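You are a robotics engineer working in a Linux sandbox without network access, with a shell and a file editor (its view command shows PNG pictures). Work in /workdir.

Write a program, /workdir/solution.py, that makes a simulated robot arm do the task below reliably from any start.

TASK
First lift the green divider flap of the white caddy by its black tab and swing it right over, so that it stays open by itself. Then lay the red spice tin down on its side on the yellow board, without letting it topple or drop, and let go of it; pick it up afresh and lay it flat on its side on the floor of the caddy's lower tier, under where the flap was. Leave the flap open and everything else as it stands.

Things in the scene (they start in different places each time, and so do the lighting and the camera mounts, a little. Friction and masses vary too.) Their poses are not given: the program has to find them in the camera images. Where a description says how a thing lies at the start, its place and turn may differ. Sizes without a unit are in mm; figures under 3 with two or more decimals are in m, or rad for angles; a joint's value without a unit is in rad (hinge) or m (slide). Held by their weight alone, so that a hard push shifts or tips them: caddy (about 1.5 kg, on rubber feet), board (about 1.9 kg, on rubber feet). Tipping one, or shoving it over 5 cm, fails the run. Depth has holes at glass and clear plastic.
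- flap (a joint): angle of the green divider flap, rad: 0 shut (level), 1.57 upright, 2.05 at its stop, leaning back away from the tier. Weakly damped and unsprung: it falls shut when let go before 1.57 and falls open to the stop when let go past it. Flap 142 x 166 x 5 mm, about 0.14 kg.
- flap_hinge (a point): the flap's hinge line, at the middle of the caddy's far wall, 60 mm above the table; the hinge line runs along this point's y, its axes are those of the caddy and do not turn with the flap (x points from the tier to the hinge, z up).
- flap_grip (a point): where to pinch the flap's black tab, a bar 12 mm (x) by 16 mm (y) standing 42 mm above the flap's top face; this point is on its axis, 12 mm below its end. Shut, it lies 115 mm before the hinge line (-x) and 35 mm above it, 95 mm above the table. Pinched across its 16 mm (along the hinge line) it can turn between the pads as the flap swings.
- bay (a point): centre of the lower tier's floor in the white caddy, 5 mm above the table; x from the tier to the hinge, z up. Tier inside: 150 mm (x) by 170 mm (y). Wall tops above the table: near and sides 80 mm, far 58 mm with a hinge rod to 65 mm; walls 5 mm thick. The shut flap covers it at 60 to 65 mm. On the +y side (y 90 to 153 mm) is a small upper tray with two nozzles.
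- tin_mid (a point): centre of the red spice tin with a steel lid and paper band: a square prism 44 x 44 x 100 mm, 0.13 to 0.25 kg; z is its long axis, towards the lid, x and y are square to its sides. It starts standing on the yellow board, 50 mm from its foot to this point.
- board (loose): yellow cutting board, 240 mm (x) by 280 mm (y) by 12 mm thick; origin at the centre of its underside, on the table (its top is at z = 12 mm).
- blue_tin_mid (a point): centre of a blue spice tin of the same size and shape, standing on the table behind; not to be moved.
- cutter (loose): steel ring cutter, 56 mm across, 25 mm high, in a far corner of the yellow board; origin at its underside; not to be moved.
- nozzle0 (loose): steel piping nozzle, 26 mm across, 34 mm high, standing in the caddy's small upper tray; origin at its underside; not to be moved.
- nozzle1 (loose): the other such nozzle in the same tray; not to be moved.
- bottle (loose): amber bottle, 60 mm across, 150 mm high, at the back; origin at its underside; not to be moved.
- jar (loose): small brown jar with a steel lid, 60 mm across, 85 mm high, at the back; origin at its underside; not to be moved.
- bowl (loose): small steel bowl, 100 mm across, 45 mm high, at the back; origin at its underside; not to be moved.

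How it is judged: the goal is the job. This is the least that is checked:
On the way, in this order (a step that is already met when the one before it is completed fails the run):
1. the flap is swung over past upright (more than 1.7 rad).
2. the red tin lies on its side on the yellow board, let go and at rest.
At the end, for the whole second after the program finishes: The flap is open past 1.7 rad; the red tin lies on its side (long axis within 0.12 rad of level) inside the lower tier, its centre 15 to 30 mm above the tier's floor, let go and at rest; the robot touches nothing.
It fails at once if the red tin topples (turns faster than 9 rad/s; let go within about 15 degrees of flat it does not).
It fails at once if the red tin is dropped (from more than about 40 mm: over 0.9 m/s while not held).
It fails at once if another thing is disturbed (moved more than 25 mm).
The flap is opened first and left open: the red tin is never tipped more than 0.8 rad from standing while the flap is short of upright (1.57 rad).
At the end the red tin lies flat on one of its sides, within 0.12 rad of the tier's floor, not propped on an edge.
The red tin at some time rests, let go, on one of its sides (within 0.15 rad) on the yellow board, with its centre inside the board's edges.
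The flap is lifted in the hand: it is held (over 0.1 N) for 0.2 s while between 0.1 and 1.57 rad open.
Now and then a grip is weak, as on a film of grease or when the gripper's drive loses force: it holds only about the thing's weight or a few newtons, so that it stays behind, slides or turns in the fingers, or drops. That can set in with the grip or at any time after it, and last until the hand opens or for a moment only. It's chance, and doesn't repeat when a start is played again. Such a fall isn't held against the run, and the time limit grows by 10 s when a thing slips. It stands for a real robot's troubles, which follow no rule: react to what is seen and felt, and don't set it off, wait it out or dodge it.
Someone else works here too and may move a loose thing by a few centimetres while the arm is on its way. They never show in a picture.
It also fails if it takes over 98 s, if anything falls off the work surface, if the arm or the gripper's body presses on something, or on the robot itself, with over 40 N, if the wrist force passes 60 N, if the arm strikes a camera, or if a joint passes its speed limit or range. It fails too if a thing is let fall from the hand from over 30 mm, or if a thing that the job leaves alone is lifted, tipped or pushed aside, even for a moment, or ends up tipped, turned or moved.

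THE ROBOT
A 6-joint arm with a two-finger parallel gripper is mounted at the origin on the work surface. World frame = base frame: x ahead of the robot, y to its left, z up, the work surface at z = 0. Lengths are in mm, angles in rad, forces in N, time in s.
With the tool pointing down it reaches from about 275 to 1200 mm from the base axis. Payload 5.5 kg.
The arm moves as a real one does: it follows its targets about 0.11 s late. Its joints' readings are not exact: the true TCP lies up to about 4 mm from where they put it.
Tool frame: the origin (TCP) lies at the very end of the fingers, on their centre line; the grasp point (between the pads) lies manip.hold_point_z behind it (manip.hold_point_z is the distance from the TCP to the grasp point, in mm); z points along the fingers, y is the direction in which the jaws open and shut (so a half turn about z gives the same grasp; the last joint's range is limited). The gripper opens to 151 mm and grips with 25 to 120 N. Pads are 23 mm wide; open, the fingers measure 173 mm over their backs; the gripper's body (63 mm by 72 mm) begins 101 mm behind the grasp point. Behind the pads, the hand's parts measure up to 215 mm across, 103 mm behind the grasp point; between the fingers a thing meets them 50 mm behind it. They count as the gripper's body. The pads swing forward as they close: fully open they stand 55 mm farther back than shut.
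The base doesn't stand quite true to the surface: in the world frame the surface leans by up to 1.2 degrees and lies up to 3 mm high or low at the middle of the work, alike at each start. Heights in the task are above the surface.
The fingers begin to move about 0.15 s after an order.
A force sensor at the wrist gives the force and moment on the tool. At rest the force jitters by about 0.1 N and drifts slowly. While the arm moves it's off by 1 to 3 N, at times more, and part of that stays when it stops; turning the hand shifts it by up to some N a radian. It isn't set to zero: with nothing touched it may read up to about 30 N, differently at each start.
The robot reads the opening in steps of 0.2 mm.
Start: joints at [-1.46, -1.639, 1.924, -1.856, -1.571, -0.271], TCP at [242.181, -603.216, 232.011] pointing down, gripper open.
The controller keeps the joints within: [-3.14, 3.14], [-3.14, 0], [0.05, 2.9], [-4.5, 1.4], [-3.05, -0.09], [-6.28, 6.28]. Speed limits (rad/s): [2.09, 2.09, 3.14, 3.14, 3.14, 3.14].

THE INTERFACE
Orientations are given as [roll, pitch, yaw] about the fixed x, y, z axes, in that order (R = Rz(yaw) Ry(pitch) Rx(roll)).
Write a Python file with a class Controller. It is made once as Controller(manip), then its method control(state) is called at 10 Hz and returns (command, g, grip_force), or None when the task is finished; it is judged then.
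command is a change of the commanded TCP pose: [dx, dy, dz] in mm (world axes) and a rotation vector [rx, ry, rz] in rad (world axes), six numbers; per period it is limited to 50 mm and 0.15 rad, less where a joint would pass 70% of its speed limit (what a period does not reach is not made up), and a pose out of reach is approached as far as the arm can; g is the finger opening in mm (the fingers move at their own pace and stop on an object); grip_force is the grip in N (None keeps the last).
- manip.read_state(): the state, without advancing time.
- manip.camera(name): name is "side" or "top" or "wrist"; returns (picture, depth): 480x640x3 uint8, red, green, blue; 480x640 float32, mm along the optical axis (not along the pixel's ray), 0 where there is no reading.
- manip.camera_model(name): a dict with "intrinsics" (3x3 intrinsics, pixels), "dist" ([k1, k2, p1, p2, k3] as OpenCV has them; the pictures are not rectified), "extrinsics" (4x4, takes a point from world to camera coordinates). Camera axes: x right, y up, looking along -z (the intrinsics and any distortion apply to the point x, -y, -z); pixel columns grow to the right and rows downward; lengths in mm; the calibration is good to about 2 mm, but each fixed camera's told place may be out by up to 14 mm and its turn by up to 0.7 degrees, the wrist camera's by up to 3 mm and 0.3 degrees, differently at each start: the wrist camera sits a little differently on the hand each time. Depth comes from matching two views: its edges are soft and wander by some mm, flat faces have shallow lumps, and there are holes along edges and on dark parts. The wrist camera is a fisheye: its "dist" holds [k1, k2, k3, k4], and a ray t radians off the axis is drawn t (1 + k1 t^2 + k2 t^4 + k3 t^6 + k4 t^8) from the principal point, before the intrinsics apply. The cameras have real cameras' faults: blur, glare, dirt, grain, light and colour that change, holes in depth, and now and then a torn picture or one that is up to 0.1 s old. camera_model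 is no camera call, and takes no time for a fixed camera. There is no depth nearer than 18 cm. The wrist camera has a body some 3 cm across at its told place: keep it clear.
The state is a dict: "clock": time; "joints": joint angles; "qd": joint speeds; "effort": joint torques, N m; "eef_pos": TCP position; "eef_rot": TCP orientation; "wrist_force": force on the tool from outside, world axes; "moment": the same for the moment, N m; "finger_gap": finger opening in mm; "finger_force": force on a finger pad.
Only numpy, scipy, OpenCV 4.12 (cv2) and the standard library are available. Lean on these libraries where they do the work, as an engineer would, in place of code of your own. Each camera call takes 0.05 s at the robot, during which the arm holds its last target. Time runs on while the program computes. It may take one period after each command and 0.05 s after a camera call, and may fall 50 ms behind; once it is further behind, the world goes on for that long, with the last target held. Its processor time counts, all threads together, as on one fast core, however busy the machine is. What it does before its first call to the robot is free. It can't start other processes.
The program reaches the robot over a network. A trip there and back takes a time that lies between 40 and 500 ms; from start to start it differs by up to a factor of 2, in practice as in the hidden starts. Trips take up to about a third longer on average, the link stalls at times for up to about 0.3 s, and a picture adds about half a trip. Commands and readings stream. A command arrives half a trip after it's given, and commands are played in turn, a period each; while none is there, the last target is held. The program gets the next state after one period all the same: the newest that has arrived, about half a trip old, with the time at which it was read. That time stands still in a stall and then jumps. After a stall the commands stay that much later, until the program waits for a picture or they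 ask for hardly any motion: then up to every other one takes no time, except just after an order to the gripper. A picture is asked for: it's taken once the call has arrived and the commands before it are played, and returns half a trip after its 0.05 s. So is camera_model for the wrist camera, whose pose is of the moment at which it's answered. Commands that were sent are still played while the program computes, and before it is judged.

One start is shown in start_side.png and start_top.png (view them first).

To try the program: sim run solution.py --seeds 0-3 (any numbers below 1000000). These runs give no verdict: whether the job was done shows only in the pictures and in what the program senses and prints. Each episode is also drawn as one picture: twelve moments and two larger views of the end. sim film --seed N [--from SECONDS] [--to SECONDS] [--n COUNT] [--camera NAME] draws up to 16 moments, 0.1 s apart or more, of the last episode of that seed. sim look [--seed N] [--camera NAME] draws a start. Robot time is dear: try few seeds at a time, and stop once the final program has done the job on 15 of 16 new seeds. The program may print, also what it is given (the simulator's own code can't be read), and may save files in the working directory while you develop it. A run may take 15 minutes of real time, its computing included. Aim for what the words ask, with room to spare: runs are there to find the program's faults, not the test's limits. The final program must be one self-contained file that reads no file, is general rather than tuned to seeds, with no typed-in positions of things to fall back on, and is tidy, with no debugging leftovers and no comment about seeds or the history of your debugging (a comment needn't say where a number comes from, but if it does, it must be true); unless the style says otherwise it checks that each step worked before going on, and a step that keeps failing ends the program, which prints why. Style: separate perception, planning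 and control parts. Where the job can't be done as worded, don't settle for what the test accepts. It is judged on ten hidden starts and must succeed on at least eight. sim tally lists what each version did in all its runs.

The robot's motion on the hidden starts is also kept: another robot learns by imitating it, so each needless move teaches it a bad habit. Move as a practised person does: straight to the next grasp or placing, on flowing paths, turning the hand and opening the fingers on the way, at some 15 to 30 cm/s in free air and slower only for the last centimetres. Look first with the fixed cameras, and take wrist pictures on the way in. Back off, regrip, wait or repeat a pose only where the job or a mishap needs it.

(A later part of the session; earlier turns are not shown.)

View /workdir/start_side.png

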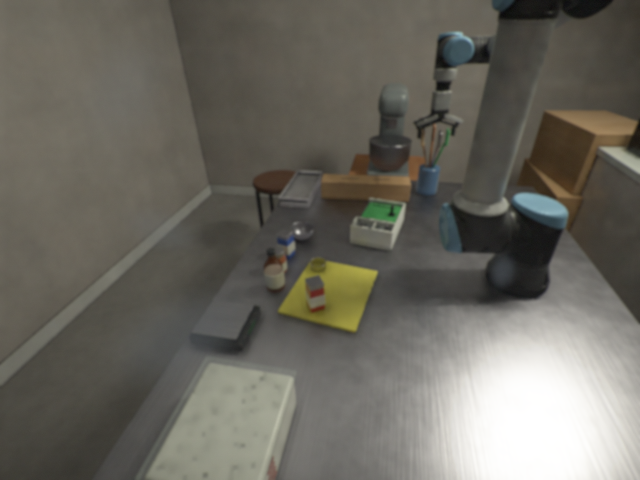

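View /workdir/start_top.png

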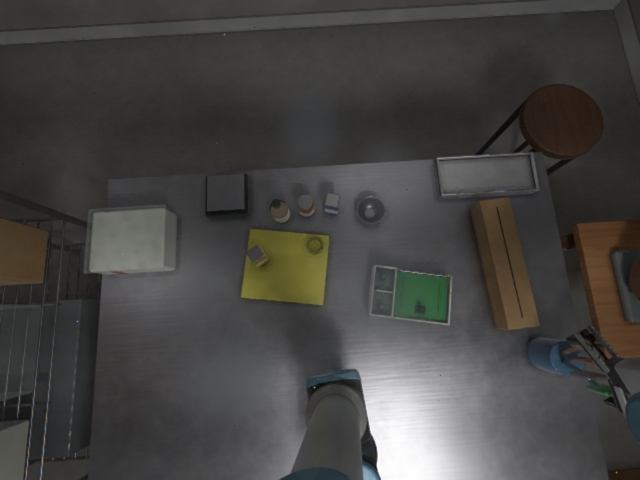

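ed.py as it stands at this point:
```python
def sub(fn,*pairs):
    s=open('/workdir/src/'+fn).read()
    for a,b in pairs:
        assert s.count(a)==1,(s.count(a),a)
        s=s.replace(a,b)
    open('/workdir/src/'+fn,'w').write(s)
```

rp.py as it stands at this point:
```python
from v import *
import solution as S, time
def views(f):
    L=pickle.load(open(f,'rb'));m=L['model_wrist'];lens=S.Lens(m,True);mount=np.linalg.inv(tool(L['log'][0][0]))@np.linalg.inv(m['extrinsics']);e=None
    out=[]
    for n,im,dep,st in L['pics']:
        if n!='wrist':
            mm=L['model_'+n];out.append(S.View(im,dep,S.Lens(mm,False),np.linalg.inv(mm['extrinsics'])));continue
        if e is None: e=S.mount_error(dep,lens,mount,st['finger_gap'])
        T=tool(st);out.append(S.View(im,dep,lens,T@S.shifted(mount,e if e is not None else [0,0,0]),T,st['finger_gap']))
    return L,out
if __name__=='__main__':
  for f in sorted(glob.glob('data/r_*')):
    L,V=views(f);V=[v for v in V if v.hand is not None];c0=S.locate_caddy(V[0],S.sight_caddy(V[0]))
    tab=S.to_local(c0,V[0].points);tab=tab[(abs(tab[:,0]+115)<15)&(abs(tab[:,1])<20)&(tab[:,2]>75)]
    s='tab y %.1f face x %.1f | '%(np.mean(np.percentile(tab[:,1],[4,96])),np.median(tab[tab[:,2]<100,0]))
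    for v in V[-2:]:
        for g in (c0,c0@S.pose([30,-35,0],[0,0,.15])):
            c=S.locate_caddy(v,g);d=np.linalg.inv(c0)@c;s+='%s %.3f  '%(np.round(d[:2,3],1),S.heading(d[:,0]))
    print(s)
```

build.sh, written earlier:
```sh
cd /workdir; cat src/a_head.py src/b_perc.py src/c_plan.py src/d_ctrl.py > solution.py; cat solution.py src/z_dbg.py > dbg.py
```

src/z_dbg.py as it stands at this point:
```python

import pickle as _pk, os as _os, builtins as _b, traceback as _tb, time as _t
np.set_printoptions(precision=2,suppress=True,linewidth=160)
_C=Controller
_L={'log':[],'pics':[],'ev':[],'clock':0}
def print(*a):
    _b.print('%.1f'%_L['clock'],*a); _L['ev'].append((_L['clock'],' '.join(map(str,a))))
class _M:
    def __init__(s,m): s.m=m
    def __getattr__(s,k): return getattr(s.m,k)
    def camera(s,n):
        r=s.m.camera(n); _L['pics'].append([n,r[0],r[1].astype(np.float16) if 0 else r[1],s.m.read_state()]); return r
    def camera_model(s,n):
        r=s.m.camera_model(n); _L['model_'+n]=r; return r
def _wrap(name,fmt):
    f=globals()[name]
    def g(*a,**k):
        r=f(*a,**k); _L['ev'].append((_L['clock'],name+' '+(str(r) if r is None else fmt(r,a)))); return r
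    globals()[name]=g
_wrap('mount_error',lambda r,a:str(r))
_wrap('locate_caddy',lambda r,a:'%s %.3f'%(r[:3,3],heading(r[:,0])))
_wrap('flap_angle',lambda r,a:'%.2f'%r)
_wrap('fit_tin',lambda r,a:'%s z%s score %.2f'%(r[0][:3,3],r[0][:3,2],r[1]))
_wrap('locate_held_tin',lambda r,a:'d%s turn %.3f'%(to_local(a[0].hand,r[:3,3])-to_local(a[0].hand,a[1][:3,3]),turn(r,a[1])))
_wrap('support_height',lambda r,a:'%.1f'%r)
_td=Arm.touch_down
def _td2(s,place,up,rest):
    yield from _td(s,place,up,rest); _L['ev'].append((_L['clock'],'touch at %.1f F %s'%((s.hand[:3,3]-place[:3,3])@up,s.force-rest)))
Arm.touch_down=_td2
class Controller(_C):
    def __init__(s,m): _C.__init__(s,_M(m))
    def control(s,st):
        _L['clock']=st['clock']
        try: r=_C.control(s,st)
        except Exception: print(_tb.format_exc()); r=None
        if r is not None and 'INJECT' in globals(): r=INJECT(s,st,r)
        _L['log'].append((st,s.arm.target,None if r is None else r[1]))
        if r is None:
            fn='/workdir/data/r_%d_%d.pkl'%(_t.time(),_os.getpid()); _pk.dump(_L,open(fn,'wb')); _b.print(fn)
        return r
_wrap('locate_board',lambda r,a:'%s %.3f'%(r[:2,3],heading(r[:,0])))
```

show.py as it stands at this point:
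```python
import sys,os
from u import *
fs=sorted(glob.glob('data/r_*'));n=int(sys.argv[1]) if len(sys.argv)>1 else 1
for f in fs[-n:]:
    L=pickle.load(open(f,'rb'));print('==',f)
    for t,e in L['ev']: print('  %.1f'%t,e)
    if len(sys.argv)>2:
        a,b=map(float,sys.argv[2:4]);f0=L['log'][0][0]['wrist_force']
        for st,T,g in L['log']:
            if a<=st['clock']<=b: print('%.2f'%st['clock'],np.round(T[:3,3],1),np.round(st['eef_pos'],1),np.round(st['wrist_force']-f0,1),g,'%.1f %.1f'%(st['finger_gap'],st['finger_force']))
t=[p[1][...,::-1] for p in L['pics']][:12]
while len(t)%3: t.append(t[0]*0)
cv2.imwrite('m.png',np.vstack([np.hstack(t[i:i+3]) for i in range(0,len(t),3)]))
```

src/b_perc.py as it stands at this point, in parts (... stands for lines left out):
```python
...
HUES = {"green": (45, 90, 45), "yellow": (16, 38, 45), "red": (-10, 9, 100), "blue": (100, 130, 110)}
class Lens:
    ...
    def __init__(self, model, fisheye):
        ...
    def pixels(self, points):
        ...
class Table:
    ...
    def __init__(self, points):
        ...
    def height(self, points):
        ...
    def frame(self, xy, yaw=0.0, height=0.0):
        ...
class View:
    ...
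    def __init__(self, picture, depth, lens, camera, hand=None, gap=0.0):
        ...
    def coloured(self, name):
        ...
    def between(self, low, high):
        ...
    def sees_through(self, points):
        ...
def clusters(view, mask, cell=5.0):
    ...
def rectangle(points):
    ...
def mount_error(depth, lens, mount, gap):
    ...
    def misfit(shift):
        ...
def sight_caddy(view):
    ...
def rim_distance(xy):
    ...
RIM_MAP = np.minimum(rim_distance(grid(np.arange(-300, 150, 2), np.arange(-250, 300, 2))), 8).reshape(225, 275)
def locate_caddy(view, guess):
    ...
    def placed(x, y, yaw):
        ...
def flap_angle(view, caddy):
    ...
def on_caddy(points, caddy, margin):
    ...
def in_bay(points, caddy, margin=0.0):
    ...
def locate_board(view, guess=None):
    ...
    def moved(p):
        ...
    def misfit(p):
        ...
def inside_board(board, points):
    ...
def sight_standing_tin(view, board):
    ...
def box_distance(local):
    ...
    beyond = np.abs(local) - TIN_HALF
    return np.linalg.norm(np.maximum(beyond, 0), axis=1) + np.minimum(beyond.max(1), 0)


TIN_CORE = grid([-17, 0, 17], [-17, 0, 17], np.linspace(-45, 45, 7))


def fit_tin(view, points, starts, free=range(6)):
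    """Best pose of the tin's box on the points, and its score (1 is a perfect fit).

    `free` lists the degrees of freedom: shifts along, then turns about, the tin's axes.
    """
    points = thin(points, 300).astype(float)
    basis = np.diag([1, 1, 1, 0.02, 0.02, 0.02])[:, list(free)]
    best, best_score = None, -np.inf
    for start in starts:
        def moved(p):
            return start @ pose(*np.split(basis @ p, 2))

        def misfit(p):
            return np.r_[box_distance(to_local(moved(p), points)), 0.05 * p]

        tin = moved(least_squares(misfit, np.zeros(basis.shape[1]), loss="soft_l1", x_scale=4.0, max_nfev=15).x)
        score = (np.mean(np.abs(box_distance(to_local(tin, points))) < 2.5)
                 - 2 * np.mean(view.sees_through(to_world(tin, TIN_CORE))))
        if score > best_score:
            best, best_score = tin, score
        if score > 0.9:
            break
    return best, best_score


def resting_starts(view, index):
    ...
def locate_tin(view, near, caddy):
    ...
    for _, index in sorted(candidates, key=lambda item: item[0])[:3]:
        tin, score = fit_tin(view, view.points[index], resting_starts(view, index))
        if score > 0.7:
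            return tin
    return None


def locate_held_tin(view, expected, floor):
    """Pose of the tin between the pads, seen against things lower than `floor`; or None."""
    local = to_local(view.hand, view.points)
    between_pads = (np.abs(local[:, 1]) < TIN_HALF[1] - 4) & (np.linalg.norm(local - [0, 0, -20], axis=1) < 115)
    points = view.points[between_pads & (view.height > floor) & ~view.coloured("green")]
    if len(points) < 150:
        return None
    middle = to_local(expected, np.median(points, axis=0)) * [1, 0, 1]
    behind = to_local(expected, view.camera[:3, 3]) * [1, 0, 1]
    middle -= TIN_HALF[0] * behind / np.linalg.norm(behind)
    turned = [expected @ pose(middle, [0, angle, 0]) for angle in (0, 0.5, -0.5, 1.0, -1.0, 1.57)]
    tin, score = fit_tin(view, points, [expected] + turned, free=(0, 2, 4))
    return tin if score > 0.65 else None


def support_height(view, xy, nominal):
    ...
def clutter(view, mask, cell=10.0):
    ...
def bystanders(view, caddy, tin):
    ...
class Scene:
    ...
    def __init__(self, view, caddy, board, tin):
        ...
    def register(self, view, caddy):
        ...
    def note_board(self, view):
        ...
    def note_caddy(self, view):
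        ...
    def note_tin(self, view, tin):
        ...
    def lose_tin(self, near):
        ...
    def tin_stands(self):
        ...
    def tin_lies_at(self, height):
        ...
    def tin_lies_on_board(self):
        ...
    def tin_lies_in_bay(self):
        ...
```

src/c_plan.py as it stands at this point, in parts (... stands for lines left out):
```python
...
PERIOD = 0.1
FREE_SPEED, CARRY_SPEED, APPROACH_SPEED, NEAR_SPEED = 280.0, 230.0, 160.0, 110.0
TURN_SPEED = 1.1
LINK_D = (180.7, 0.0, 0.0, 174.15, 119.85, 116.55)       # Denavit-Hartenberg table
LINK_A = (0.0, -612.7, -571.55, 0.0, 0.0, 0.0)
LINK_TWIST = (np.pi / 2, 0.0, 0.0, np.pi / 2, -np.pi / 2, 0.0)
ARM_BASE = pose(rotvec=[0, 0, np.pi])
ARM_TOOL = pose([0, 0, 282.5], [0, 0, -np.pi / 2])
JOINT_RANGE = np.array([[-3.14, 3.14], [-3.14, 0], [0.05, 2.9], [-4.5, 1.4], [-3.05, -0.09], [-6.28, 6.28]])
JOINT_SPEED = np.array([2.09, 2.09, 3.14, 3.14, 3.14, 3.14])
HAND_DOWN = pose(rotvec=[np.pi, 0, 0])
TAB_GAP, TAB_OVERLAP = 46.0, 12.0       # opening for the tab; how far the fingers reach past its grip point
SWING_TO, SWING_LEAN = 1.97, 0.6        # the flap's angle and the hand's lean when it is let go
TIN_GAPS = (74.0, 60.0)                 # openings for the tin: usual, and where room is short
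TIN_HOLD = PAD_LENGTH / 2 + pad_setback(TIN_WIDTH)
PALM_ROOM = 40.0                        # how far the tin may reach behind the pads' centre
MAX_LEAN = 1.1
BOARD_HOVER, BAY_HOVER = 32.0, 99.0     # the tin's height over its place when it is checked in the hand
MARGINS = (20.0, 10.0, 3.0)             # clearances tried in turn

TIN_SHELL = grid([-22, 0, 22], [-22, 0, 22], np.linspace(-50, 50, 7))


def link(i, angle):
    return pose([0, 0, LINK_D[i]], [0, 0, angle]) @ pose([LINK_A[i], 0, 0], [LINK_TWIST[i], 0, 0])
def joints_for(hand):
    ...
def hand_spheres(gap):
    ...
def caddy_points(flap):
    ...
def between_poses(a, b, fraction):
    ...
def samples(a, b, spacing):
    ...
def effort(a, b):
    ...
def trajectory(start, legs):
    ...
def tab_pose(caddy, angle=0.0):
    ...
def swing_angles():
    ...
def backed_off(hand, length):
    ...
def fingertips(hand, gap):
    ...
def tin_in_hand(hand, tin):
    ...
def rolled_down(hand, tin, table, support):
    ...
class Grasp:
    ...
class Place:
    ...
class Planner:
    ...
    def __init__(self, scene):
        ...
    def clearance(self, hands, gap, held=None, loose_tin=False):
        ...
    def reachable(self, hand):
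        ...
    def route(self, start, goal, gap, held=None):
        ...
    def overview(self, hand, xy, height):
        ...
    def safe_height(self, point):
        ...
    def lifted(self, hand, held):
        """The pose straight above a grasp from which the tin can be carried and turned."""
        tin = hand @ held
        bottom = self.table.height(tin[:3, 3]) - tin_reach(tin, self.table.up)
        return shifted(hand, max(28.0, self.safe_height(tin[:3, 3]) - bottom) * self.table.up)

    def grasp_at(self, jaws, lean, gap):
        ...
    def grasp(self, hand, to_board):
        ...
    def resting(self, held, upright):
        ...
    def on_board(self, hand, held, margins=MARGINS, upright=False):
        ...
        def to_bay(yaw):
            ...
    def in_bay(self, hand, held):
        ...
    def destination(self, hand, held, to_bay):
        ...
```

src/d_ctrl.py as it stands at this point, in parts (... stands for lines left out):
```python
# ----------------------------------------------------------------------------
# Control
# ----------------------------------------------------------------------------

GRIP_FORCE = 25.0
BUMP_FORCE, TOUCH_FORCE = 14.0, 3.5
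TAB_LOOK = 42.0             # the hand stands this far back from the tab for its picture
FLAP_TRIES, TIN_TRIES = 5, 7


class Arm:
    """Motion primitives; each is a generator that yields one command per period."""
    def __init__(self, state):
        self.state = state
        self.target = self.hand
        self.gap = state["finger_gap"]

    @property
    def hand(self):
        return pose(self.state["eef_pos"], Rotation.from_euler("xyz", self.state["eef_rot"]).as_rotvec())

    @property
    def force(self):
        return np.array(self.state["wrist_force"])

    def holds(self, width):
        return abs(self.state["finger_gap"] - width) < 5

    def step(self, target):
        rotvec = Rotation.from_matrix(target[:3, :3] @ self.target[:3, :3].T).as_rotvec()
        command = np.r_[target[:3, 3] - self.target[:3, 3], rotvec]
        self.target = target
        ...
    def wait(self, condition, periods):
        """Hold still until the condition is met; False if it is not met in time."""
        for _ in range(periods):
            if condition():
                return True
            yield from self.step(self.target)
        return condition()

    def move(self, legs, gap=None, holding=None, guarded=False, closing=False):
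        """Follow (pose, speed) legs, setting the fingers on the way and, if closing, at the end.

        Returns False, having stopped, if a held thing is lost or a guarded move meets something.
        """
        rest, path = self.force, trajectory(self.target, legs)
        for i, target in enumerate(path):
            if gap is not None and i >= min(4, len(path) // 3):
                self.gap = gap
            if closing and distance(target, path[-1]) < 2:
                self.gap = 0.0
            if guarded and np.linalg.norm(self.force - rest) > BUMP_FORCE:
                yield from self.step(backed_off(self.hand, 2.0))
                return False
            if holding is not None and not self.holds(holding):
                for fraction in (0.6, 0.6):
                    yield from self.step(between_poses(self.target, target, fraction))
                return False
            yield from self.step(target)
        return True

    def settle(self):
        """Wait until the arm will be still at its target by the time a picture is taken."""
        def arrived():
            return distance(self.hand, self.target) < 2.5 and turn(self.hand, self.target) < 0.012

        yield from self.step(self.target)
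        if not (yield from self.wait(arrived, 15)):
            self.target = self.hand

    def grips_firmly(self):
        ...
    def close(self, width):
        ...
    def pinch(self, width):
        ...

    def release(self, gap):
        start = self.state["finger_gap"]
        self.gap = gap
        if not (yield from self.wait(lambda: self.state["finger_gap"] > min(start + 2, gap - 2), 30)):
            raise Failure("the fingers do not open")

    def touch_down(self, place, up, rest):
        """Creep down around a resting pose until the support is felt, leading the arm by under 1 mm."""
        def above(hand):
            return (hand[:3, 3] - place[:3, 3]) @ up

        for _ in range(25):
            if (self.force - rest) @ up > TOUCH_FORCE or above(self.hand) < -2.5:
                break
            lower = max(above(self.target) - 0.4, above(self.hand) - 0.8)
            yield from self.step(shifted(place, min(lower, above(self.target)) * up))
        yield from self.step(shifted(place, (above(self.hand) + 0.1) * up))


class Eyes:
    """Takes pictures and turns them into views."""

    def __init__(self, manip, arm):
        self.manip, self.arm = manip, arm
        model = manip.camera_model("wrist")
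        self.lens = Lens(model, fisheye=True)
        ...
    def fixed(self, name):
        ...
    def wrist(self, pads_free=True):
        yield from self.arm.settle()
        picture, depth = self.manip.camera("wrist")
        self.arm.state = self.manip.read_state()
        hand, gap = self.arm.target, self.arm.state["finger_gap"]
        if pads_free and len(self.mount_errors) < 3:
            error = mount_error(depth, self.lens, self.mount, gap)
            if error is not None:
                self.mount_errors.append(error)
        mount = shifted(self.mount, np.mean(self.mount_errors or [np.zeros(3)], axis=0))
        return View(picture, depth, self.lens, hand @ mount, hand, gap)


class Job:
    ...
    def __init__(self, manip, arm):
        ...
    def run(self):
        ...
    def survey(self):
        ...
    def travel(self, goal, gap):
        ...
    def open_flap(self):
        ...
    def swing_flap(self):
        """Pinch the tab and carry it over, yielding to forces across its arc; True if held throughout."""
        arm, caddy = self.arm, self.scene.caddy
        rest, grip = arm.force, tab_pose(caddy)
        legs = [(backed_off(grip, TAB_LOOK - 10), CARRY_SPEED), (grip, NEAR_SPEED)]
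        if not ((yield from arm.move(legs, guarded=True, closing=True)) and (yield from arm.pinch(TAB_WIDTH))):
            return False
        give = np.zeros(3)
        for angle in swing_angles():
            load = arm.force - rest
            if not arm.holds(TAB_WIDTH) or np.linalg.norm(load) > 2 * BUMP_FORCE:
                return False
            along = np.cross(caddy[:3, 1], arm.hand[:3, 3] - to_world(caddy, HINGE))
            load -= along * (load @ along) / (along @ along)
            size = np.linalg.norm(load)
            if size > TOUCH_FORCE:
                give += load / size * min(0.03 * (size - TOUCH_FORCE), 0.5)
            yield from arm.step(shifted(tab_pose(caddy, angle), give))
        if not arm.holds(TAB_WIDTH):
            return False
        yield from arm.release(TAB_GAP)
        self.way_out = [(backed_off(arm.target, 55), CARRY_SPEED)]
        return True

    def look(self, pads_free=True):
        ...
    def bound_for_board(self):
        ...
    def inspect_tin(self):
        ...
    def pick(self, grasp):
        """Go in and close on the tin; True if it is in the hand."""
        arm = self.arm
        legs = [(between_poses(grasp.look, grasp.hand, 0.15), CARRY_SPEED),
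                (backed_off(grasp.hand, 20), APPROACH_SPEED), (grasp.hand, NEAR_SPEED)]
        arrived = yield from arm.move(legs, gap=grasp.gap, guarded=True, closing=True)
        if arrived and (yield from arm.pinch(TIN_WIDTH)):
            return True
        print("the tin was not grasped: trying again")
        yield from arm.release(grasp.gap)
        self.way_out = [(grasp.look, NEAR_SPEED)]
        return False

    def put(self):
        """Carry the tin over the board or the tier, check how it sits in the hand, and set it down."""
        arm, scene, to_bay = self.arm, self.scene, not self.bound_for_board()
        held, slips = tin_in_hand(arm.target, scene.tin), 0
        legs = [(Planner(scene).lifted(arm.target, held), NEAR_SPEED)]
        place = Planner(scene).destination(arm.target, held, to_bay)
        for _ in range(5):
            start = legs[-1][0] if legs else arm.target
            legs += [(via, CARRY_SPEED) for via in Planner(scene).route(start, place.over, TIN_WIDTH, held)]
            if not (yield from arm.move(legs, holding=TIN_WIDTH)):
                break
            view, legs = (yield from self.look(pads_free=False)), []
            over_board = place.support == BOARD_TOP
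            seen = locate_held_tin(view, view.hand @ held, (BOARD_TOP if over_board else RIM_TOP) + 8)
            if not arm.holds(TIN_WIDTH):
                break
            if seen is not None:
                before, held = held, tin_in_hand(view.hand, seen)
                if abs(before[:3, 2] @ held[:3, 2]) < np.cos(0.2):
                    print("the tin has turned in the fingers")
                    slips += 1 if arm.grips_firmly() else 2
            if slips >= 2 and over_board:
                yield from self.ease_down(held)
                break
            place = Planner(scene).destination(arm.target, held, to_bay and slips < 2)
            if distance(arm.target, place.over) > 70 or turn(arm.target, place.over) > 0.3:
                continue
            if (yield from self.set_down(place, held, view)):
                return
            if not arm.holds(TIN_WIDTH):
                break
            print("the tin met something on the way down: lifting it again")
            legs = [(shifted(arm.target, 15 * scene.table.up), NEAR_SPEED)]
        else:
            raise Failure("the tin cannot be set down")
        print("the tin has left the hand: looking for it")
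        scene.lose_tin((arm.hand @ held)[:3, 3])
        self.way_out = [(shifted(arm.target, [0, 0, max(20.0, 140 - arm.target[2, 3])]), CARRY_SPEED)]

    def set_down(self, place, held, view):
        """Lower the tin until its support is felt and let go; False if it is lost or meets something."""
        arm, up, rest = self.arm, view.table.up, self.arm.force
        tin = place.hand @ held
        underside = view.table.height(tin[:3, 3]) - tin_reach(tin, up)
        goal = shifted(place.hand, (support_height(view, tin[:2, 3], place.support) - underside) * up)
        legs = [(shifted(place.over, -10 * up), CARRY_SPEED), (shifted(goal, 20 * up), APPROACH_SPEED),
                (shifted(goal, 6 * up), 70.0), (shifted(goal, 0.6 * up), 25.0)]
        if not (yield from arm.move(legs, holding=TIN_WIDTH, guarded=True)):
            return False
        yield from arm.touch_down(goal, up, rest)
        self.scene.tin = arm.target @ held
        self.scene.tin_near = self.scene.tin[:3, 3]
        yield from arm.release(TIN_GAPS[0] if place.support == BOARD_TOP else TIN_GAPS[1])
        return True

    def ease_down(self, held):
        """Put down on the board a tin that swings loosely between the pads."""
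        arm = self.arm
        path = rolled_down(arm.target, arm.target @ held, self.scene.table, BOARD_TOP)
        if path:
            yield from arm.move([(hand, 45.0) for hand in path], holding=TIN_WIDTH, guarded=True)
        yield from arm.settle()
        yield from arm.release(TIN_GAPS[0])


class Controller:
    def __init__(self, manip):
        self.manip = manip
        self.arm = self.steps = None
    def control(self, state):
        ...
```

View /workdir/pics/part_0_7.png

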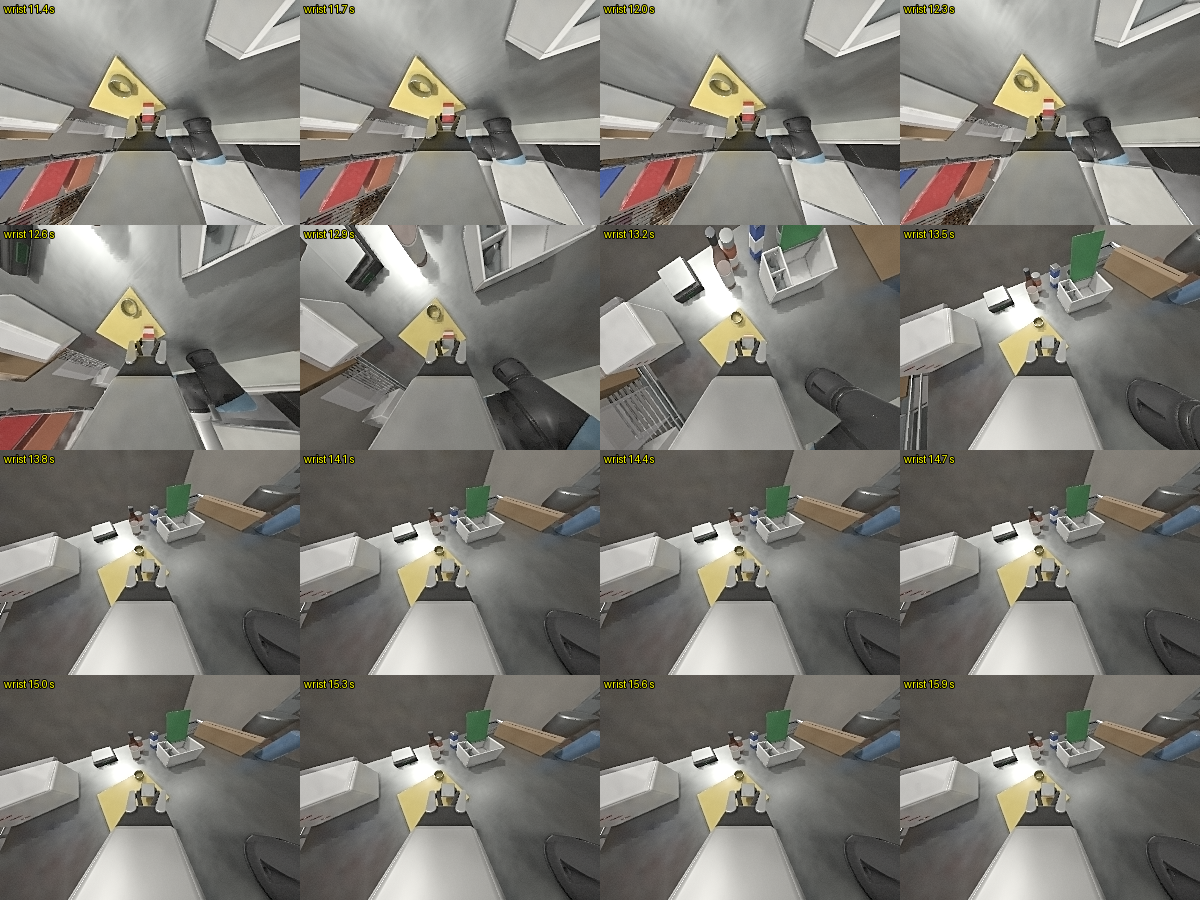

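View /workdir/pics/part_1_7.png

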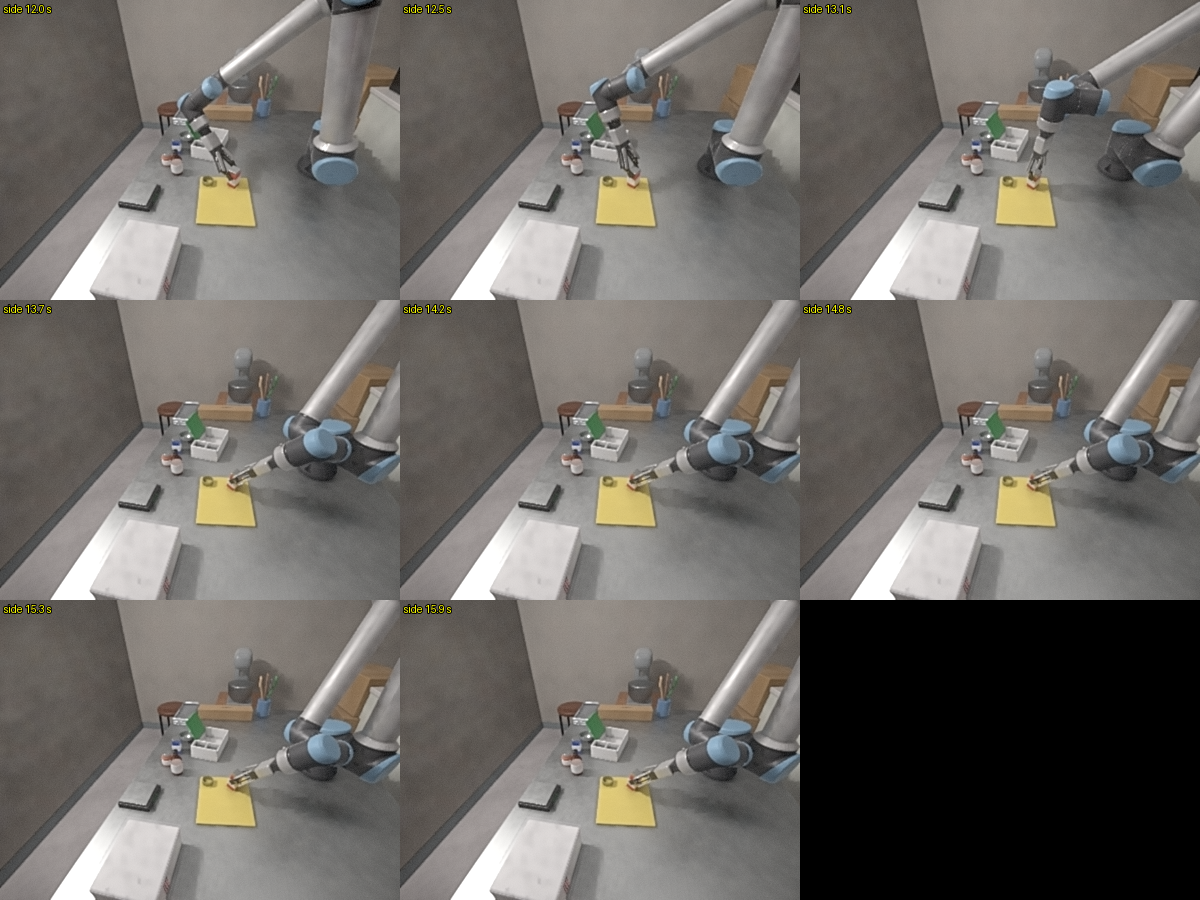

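```bash
cd /workdir; python3 - <<'E'
from ed import sub
sub('z_dbg.py',("_L={","_FN='/workdir/data/r_%d_%d.pkl'%(_t.time(),_os.getpid())\n_L={"),
('''        if r is None:
            fn='/workdir/data/r_%d_%d.pkl'%(_t.time(),_os.getpid()); _pk.dump(_L,open(fn,'wb')); _b.print(fn)
''','''        with open(_FN+'.log','ab') as f: _pk.dump((_L['log'][-1],_L['ev'][s.ne:],_L['pics'][s.np:],{k:v for k,v in _L.items() if k[:5]=='model'} if len(_L['pics'])>s.np else {}),f)
        s.ne,s.np=len(_L['ev']),len(_L['pics'])
        if r is None: _b.print(_FN)
'''),("_C.__init__(s,_M(m))","_C.__init__(s,_M(m)); s.ne=s.np=0"))
E
cat >> u.py <<'E'
def load(f):
    h=open(f,'rb')
    if not f.endswith('.log'): return pickle.load(h)
    L={'log':[],'ev':[],'pics':[]}
    while True:
        try: a,e,p,m=pickle.load(h)
        except Exception: return L
        L['log'].append(a);L['ev']+=e;L['pics']+=p;L.update(m)
E
sed -i "s/pickle.load(open(f,'rb'))/load(f)/" show.py rp.py; sh build.sh; (cat dbg.py src/inj.py; echo "PLAN=[(2,1,9,45.),(4,4,7,56.)]") > inj2.py; sim run inj2.py --seeds 7; python3 show.py 1 11.3 17 | grep -v -e mount -e _board
```

View /workdir/m.png

```text
seed 7: stopped at 15.98 s: the force at the wrist passed 60 N (15.98 s, 0.3 s of it while the program computed)
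  peaks (forces smoothed over 0.04 s; joint_speed as a share of its limit): {'wrist_N': 60.05, 'joint_speed': 0.41}
seed 7 drawn, picture: /workdir/pics/film_22_7.png
1 run
== data/r_1799220853_13836.pkl.log
  3.1 locate_caddy [ 656.88 -152.47    1.08] -0.156
  3.1 flap_angle 0.06
  3.1 fit_tin [427.47 205.08  62.36] z[-0.01  0.03  1.  ] score 0.99
  9.8 locate_caddy None
  9.8 flap_angle None
  9.8 fit_tin [430.93 206.71  63.03] z[-0.02 -0.01  1.  ] score 1.00
  15.5 locate_caddy [ 657.96 -152.45    1.79] -0.166
  15.5 flap_angle 2.07
  15.5 fit_tin [426.04 226.7   94.35] z[-0.83  0.48 -0.28] score 0.14
  15.5 locate_held_tin None
  15.5 support_height 12.2
11.37 [424.6 210.5  55.6] [424.6 210.5  55.7] [ 0.   0.  -0.3] 0.0 49.0 0.0
11.37 [424.6 210.5  55.6] [424.6 210.5  55.7] [ 0.   0.  -0.3] 0.0 49.0 0.0
11.37 [424.6 210.5  55.6] [424.6 210.5  55.7] [ 0.   0.  -0.3] 0.0 49.0 0.0
11.68 [424.6 210.5  56.1] [424.6 210.5  55.8] [-0.4 -1.1  5. ] 45.0 43.5 25.6
11.78 [424.5 210.5  58.8] [424.6 210.5  55.8] [-0.3 -1.   4.8] 45.0 43.5 25.6
11.88 [424.5 210.5  64.5] [424.5 210.5  55.9] [-0.4 -0.3  0.7] 45.0 43.5 25.3
11.93 [424.5 210.5  71.9] [424.5 210.5  56.1] [ 0.8 -0.3 -1.1] 45.0 44.5 0.1
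12.08 [424.6 210.8  78. ] [424.4 210.5  60.3] [ 0.1  0.1 -0.8] 45.0 44.9 0.0
12.18 [424.9 211.3  80.6] [424.4 210.5  66. ] [ 0.1  0.3 -0.9] 45.0 44.9 0.0
12.28 [425.4 212.1  80.1] [424.6 210.5  72.6] [ 0.8  0.1 -0.8] 45.0 44.9 0.0
12.38 [425.9 212.9  78.4] [424.9 210.8  77.5] [ 0.1 -0.2 -0.7] 45.0 44.9 0.2
12.48 [426.4 213.7  76.7] [425.2 211.3  79.5] [-0.2 -0.4 -0.6] 0.0 44.9 0.2
12.58 [427.  214.6  75. ] [425.6 212.1  79. ] [ 0.1 -1.  -1. ] 0.0 44.9 0.2
12.68 [427.5 215.4  73.3] [426.  212.9  77.6] [ 0.2  0.5 -0. ] 0.0 44.9 0.2
12.78 [428.  216.3  71.6] [426.6 213.7  76.3] [-2.8 -3.5 17.4] 0.0 43.5 24.8
12.88 [428.5 217.1  69.9] [427.9 214.3  75.1] [-3.2 -4.6 24.7] 0.0 43.5 26.0
12.98 [429.  217.9  68.2] [429.4 215.1  73.9] [-2.7 -6.3 31.9] 0.0 43.5 27.3
13.08 [429.6 218.8  66.5] [430.8 215.9  72.8] [-3.  -8.2 38. ] 0.0 43.5 28.7
13.18 [430.1 219.6  64.8] [432.2 216.7  71.8] [-3.5 -8.6 41.9] 0.0 43.5 29.5
13.28 [430.6 220.5  63.1] [433.4 217.6  70.6] [-3.1 -9.4 45.4] 0.0 43.5 30.0
13.38 [431.1 221.2  61.5] [434.3 218.6  69.4] [ -4.8 -11.   47.4] 0.0 43.5 30.4
13.47 [431.4 221.8  60.4] [435.1 219.6  68. ] [-5.6 -9.7 48.7] 0.0 43.5 30.9
13.58 [431.6 222.1  59.7] [435.6 220.7  66.4] [ -8.  -10.4  52.1] 0.0 43.5 31.9
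13.68 [431.7 222.2  59.5] [435.6 221.5  65.2] [-10.6  -9.4  53.6] 0.0 43.5 32.5
13.78 [431.7 222.2  59.5] [435.1 222.   64.2] [-11.9  -8.9  54.3] 0.0 43.5 32.2
13.88 [431.7 222.2  59.5] [434.7 222.3  63.7] [-12.8  -7.8  53.8] 0.0 43.5 31.9
13.98 [431.7 222.2  59.5] [434.5 222.4  63.4] [-12.6  -7.6  52.7] 0.0 43.5 31.7
14.08 [431.7 222.2  59.5] [434.5 222.4  63.5] [-13.8  -7.4  53.4] 0.0 43.5 31.9
14.18 [431.7 222.2  59.5] [434.5 222.4  63.5] [-14.   -7.4  53.1] 0.0 43.5 32.0
14.28 [431.7 222.2  59.5] [434.5 222.3  63.5] [-14.   -7.   52.6] 0.0 43.5 32.0
14.38 [431.7 222.2  59.5] [434.5 222.3  63.5] [-13.9  -7.2  52.6] 0.0 43.5 32.0
14.47 [431.7 222.2  59.5] [434.5 222.4  63.5] [-13.8  -7.2  52.6] 0.0 43.5 32.0
14.57 [431.7 222.2  59.5] [434.5 222.4  63.5] [-14.2  -7.1  52.5] 0.0 43.5 32.0
14.68 [431.7 222.2  59.5] [434.5 222.3  63.5] [-14.   -7.2  52.4] 0.0 43.5 32.0
14.78 [431.7 222.2  59.5] [434.5 222.4  63.5] [-14.   -7.3  52.6] 0.0 43.5 32.0
14.88 [431.7 222.2  59.5] [434.5 222.4  63.5] [-13.9  -7.3  52.7] 0.0 43.5 32.0
14.98 [431.7 222.2  59.5] [434.6 222.3  63.5] [-13.8  -7.3  52.5] 0.0 43.5 32.0
15.07 [431.7 222.2  59.5] [434.5 222.4  63.5] [-13.9  -7.   52.3] 0.0 43.5 32.0
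15.18 [431.7 222.2  59.5] [434.5 222.4  63.5] [-14.1  -6.9  52.5] 0.0 43.5 32.0
15.22 [431.7 222.2  59.5] [434.5 222.4  63.5] [-13.8  -7.2  52.5] 0.0 43.5 32.0
15.38 [431.7 222.2  59.5] [434.5 222.4  63.5] [-14.   -7.1  52.6] 0.0 43.5 32.0
15.47 [434.5 222.3  62.5] [434.5 222.3  63.5] [-13.8  -7.3  52.3] 0.0 43.5 32.0
15.83 [434.4 222.4  58.3] [434.5 222.3  63.5] [-13.8  -7.3  52.5] 0.0 43.5 32.0
15.93 [434.4 222.4  51.1] [434.7 222.4  63.3] [-13.7  -6.9  53.5] 0.0 43.5 32.2
```

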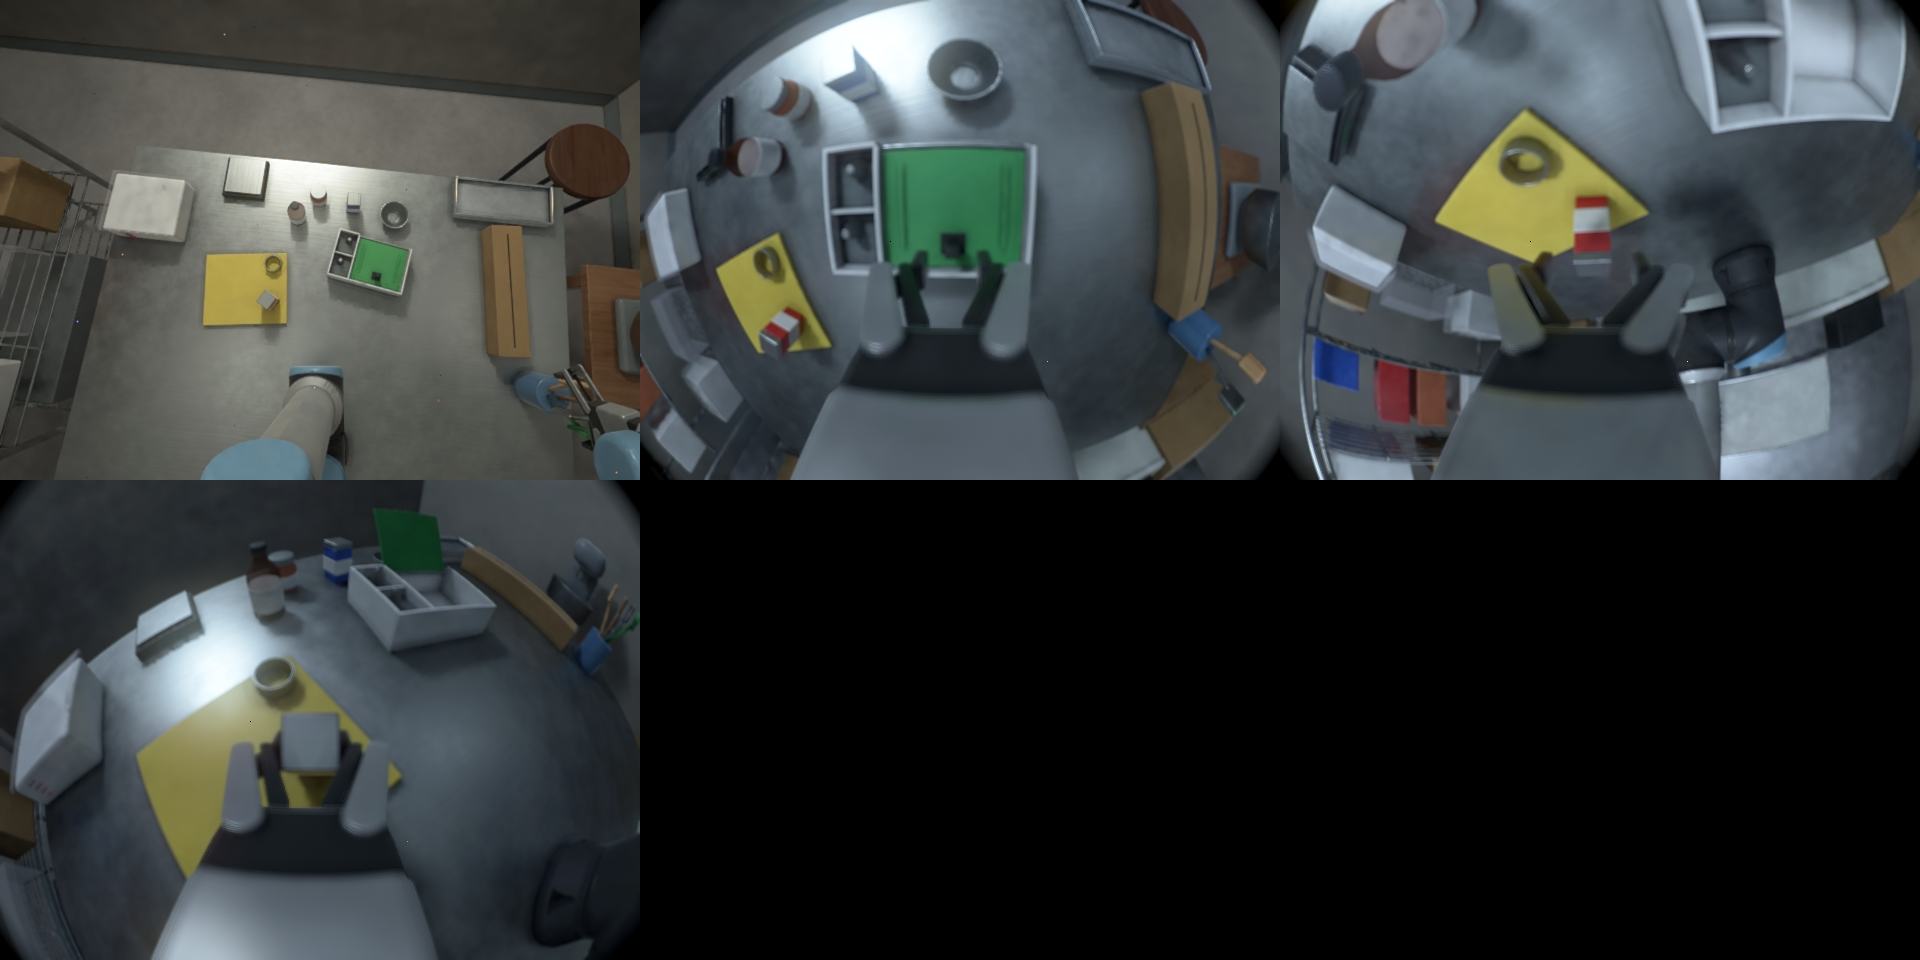

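```bash
cd /workdir; python3 - <<'E'
from ed import sub
s=open('src/b_perc.py').read()
a=s.index("    middle = to_local(expected, np.median");b=s.index("    return tin if score > 0.65")
s=s[:a]+'''    # At whatever angle the tin hangs, its faces towards the camera bound the points.
    points, starts = thin(points, 300), []
    for angle in np.arange(0, np.pi, np.pi / 24):
        turned = expected @ pose(rotvec=[0, angle, 0])
        local = to_local(turned, points)
        side = np.sign(to_local(turned, view.camera[:3, 3]) - np.median(local, axis=0))
        start = turned @ pose((np.percentile(side * local, 97, axis=0) - TIN_HALF) * side * [1, 0, 1])
        starts.append((-tin_score(view, points, start), angle, start))
    tin, score = fit_tin(view, points, [expected] + [start for *_, start in sorted(starts)[:4]], free=(0, 2, 4))
'''+s[b:]
open('src/b_perc.py','w').write(s)
sub('b_perc.py',
('''def fit_tin(view, points, starts, free=range(6)):
    """Best pose of the tin's box on the points, and its score (1 is a perfect fit).
''','''def tin_score(view, points, tin):
    """1 if all points lie on the tin's surface and the camera nowhere looks through it; less if not."""
    on_surface = np.abs(box_distance(to_local(tin, points))) < 2.5
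    return on_surface.mean() - 2 * view.sees_through(to_world(tin, TIN_CORE)).mean()


def fit_tin(view, points, starts, free=range(6)):
    """Best pose of the tin's box on the points, and its score.
'''),
('''        score = (np.mean(np.abs(box_distance(to_local(tin, points))) < 2.5)
                 - 2 * np.mean(view.sees_through(to_world(tin, TIN_CORE))))
''','''        score = tin_score(view, points, tin)
'''),
("    if len(points) < 150:\n","    if len(points) < 100:\n"),
)
sub('c_plan.py',
("BOARD_HOVER, BAY_HOVER = 32.0, 99.0     # the tin's height over its place when it is checked in the hand\n",
"""# The tin's height over its place when it is checked in the hand. Over the board that is high enough
# for the hand to rise all through the turn, so that a tin that has slipped is not pressed down.
BOARD_HOVER, BAY_HOVER = 54.0, 99.0
LIFT = 18.0
"""),
("max(28.0, self.safe_height","max(LIFT, self.safe_height"),
)
s=open('src/d_ctrl.py').read()
a=s.index("    def move(self");b=s.index("    def settle(self")
s=s[:a]+'''    def load(self):
        """Force on the hand, counted from when it last stood still and touched nothing."""
        return np.array(self.state["wrist_force"]) - self.force_zero

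    def move(self, legs, gap=None, holding=None, limit=np.inf, closing=False):
        """Follow (pose, speed) legs, setting the fingers on the way and, if closing, at the end.

        Stops and returns False if the load passes the limit, or if a thing of width `holding`
        is lost or is caught again after the grip has sagged.
        """
        path, sagged = trajectory(self.target, legs), False
        for i, target in enumerate(path):
            if gap is not None and i >= min(4, len(path) // 3):
                self.gap = gap
            if closing and distance(target, path[-1]) < 2:
                self.gap = 0.0
            if np.linalg.norm(self.load()) > limit:
                yield from self.step(backed_off(self.hand, 2.0))
                return False
            if holding is not None:
                if not self.holds(holding) or (sagged and self.grips_firmly()):
                    yield from self.step(between_poses(self.target, target, 0.4))
                    return False
                sagged = not self.grips_firmly()
            yield from self.step(target)
        return True

'''+s[b:]
a=s.index("    def touch_down(self");b=s.index("class Eyes:")
s=s[:a]+'''    def touch_down(self, place, up, lead=0.8):
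        """Creep down to a resting pose until the support is felt, leading the arm by no more than `lead`."""
        def above(hand):
            return (hand[:3, 3] - place[:3, 3]) @ up

        for _ in range(200):
            if self.load() @ up > TOUCH_FORCE + 1 or above(self.hand) < -2.5 or not self.holds(TIN_WIDTH):
                break
            lower = max(above(self.target) - lead / 2, above(self.hand) - lead)
            yield from self.step(shifted(place, min(lower, above(self.target)) * up))
        yield from self.step(shifted(place, (above(self.hand) + 0.1) * up))


'''+s[b:]
a=s.index("    def put(self");b=s.index("    def ease_down(self")
s=s[:a]+'''    def put(self):
        """Carry the tin over the board or the tier, check how it sits in the hand, and set it down."""
        arm, scene, to_bay = self.arm, self.scene, not self.bound_for_board()
        held, slips = tin_in_hand(arm.target, scene.tin), 0
        legs = [(Planner(scene).lifted(arm.target, held), NEAR_SPEED)]
        place = Planner(scene).destination(arm.target, held, to_bay)
        for _ in range(6):
            start = legs[-1][0] if legs else arm.target
            legs += [(via, CARRY_SPEED) for via in Planner(scene).route(start, place.over, TIN_WIDTH, held)]
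            arrived, legs = (yield from arm.move(legs, holding=TIN_WIDTH, limit=CARRY_FORCE)), []
            if not arrived and arm.holds(TIN_WIDTH):
                print("the tin has shifted or met something: checking it")
                yield from arm.move([(shifted(arm.target, 15 * scene.table.up), NEAR_SPEED)], holding=TIN_WIDTH)
            if not arm.holds(TIN_WIDTH):
                break
            view = yield from self.look(pads_free=False)
            seen = locate_held_tin(view, view.hand @ held, scene.caddy)
            if not arm.holds(TIN_WIDTH):
                break
            if seen is not None:
                before, held = held, tin_in_hand(view.hand, seen)
                if abs(before[:3, 2] @ held[:3, 2]) < np.cos(0.2):
                    print("the tin has turned in the fingers")
                    slips += 1 if arm.grips_firmly() else 2
            if slips >= 2 and arrived and place.support == BOARD_TOP:
                yield from self.ease_down(held)
                break
            place = Planner(scene).destination(arm.target, held, to_bay and slips < 2)
            if not arrived or distance(arm.target, place.over) > 70 or turn(arm.target, place.over) > 0.3:
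                continue
            if (yield from self.set_down(place, held, view, blind=seen is None)):
                return
            if not arm.holds(TIN_WIDTH):
                break
            print("the tin has shifted or met something on the way down: lifting it again")
            legs = [(shifted(arm.target, 15 * scene.table.up), NEAR_SPEED)]
        else:
            raise Failure("the tin cannot be set down")
        print("the tin has left the hand: looking for it")
        scene.lose_tin((arm.hand @ held)[:3, 3])
        self.way_out = [(shifted(arm.target, [0, 0, max(20.0, 140 - arm.target[2, 3])]), CARRY_SPEED)]

    def set_down(self, place, held, view, blind):
        """Lower the tin until its support is felt and let go; False if it is lost or meets something."""
        arm, up, tin = self.arm, view.table.up, place.hand @ held
        underside = view.table.height(tin[:3, 3]) - tin_reach(tin, up)
        goal = shifted(place.hand, (support_height(view, tin[:2, 3], place.support) - underside) * up)
        if blind:
            print("the tin is not seen clearly in the hand: lowering it by feel")
            legs = [(place.over, NEAR_SPEED), (shifted(goal, BOARD_HOVER * up), NEAR_SPEED)]
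        else:
            legs = [(shifted(place.over, -10 * up), CARRY_SPEED), (shifted(goal, 20 * up), APPROACH_SPEED),
                    (shifted(goal, 6 * up), 70.0), (shifted(goal, 0.6 * up), 25.0)]
        if not (yield from arm.move(legs, holding=TIN_WIDTH, limit=BUMP_FORCE)):
            return False
        yield from arm.touch_down(goal, up, lead=1.6 if blind else 0.8)
        if not arm.holds(TIN_WIDTH):
            return False
        self.scene.tin = arm.target @ held
        self.scene.tin_near = self.scene.tin[:3, 3]
        yield from arm.release(TIN_GAPS[0] if place.support == BOARD_TOP else TIN_GAPS[1])
        return True

'''+s[b:]
open('src/d_ctrl.py','w').write(s)
sub('d_ctrl.py',
("BUMP_FORCE, TOUCH_FORCE = 14.0, 3.5","TOUCH_FORCE, BUMP_FORCE, CARRY_FORCE, SWING_FORCE = 3.5, 14.0, 20.0, 28.0"),
('''    @property
    def force(self):
        return np.array(self.state["wrist_force"])

''',''),
('''        self.gap = state["finger_gap"]
''','''        self.gap = state["finger_gap"]
        self.force_zero = np.array(state["wrist_force"])
'''),
('''            self.target = self.hand

    def grips''','''            self.target = self.hand

    def grips'''),
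('''        self.arm.state = self.manip.read_state()
''','''        self.arm.state = self.manip.read_state()
        if np.linalg.norm(self.arm.load()) < CARRY_FORCE or pads_free:
            self.arm.force_zero = np.array(self.arm.state["wrist_force"])
'''),
("        rest, grip = arm.force, tab_pose(caddy)\n","        grip = tab_pose(caddy)\n"),
('''        if not ((yield from arm.move(legs, guarded=True, closing=True)) and (yield from arm.pinch(TAB_WIDTH))):''',
'''        arrived = yield from arm.move(legs, limit=BUMP_FORCE, closing=True)
        if not (arrived and (yield from arm.pinch(TAB_WIDTH))):'''),
("load = arm.force - rest","load = arm.load()"),("> 2 * BUMP_FORCE","> SWING_FORCE"),
("gap=grasp.gap, guarded=True","gap=grasp.gap, limit=BUMP_FORCE"),
("for hand in path], holding=TIN_WIDTH, guarded=True)","for hand in path], holding=TIN_WIDTH, limit=BUMP_FORCE)"),
)
sub('b_perc.py',
('''def locate_held_tin(view, expected, floor):
    """Pose of the tin between the pads, seen against things lower than `floor`; or None."""''','''def locate_held_tin(view, expected, caddy):
    """Pose of the tin between the pads, or None."""'''),
('''    points = view.points[between_pads & (view.height > floor) & ~view.coloured("green")]
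''','''    index = np.flatnonzero(between_pads & (view.height > BOARD_TOP + 8) & ~view.coloured("green"))
    points = view.points[index]
    points = points[~on_caddy(points, caddy, 5) | in_bay(points, caddy, 6) | (view.height[index] > RIM_TOP + 10)]
'''))
sub('z_dbg.py',("def _td2(s,place,up,rest):","def _td2(s,place,up,lead):"),("_td(s,place,up,rest)","_td(s,place,up,lead)"),("s.force-rest","s.load()"))
E
sh build.sh; cat > t2.py <<'E'
from rp import *
f=sorted(glob.glob('data/r_*'))[-1];L,V=views(f);c=S.locate_caddy(V[1],S.sight_caddy(V[1]));v=V[-1]
exp=v.hand@S.pose([0,0,-10],[0,.78,0]);t=time.process_time()
for a in (.78,-.78):
  r=S.locate_held_tin(v,v.hand@S.pose([0,0,-10],[0,a,0]),c);print(r[:3,3],r[:3,2],time.process_time()-t)
E
OMP_NUM_THREADS=1 python3 t2.py
(cat dbg.py src/inj.py; echo "PLAN=[(2,1,9,45.),(4,4,7,56.)]") > inj2.py;(cat dbg.py src/inj.py; echo "PLAN=[(2,6,999,44.25)]") > inj1.py; sim run inj2.py --seeds 7;  sim run inj1.py --seeds 8; python3 show.py 2 | grep -v -e mount -e _board -e caddy -e angle
```

```text
[424.676 228.044  64.905] [-0.252  0.129  0.959] 0.029911339999999953
[424.676 228.043  64.905] [ 0.252 -0.129 -0.959] 0.06323875999999995
seed 7: ran (39.61 s, 0.82 s of it while the program computed)
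  peaks (forces smoothed over 0.04 s; joint_speed as a share of its limit): {'wrist_N': 11.57, 'joint_speed': 0.54}
  printed:
    12.8 the tin has shifted or met something: checking it
    13.6 the tin has turned in the fingers
    28.1 the tin has left the hand: looking for it
    38.1 done: the flap is open and the tin lies in the lower tier
    /workdir/data/r_1799220936_14662.pkl
seed 7 drawn, picture: /workdir/pics/film_23_7.png
1 run
seed 8: ran (28.2 s, 0.48 s of it while the program computed)
  peaks (forces smoothed over 0.04 s; joint_speed as a share of its limit): {'wrist_N': 12.64, 'joint_speed': 0.4}
  printed:
    26.6 done: the flap is open and the tin lies in the lower tier
    /workdir/data/r_1799220985_15833.pkl
seed 8 drawn, picture: /workdir/pics/film_24_8.png
1 run
== data/r_1799220936_14662.pkl.log
  3.1 fit_tin [427.45 205.25  62.09] z[-0.01  0.04  1.  ] score 0.99
  9.7 fit_tin [430.89 206.73  62.99] z[-0.02 -0.    1.  ] score 1.00
  12.8 the tin has shifted or met something: checking it
  13.6 fit_tin [439.76 212.07  86.17] z[-0.45  0.25  0.85] score 1.00
  13.6 locate_held_tin d[10.29 -0.   20.79] turn 0.496
  13.6 the tin has turned in the fingers
  15.1 fit_tin [465.24 299.73 116.33] z[-0.  0.  1.] score 1.00
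  15.1 locate_held_tin d[0.   0.   0.09] turn 0.003
  15.1 support_height 12.5
  17.0 touch at -0.4 F [-2.94 -2.33 11.53]
  18.4 fit_tin [464.23 298.21  64.18] z[-0.01 -0.    1.  ] score 1.00
  22.4 fit_tin [489.51 301.25  89.39] z[-0.99  0.16 -0.  ] score 0.99
  22.4 locate_held_tin d[ 0.15 -0.    1.12] turn 0.005
  22.4 support_height 12.5
  24.4 touch at -0.9 F [-2.13 -0.36  8.55]
  26.1 fit_tin [487.88 302.87  35.1 ] z[-0.99  0.15 -0.01] score 1.00
  28.1 the tin has left the hand: looking for it
  29.1 fit_tin [487.87 282.45  35.28] z[-0.98  0.18 -0.01] score 1.00
  30.2 fit_tin [489.1  284.49  34.89] z[-0.98  0.22 -0.01] score 1.00
  34.6 fit_tin [ 584.25 -141.24  126.46] z[-0.99  0.16 -0.  ] score 1.00
  34.6 locate_held_tin d[-0.35  0.    0.04] turn 0.001
  34.6 support_height 5.4
  36.8 touch at -0.4 F [-1.73  0.76  9.12]
  38.1 fit_tin [ 584.76 -142.08   27.69] z[-0.98  0.18 -0.  ] score 1.00
  38.1 done: the flap is open and the tin lies in the lower tier
== data/r_1799220985_15833.pkl.log
  4.2 fit_tin [637.34 -61.98  65.2 ] z[-0. -0.  1.] score 0.99
  10.3 fit_tin [638.42 -63.64  65.01] z[-0.02 -0.02  1.  ] score 1.00
  14.8 fit_tin [635.65 -62.03  90.4 ] z[-0.91 -0.43 -0.  ] score 1.00
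  14.8 locate_held_tin d[-0.02 -0.    1.24] turn 0.008
  14.8 support_height 12.0
  17.2 touch at -1.0 F [-0.68  0.46  2.87]
  18.9 fit_tin [ 583.79 -104.46   34.74] z[0.9  0.44 0.01] score 1.00
  22.6 fit_tin [470.75 210.08 126.66] z[0.98 0.18 0.01] score 1.00
  22.6 locate_held_tin d[0.31 0.   0.59] turn 0.001
  22.6 support_height 5.4
  25.2 touch at -1.3 F [-3.58 -0.2  12.75]
  26.6 fit_tin [470.53 209.65  28.  ] z[0.99 0.14 0.01] score 1.00
  26.6 done: the flap is open and the tin lies in the lower tier
```

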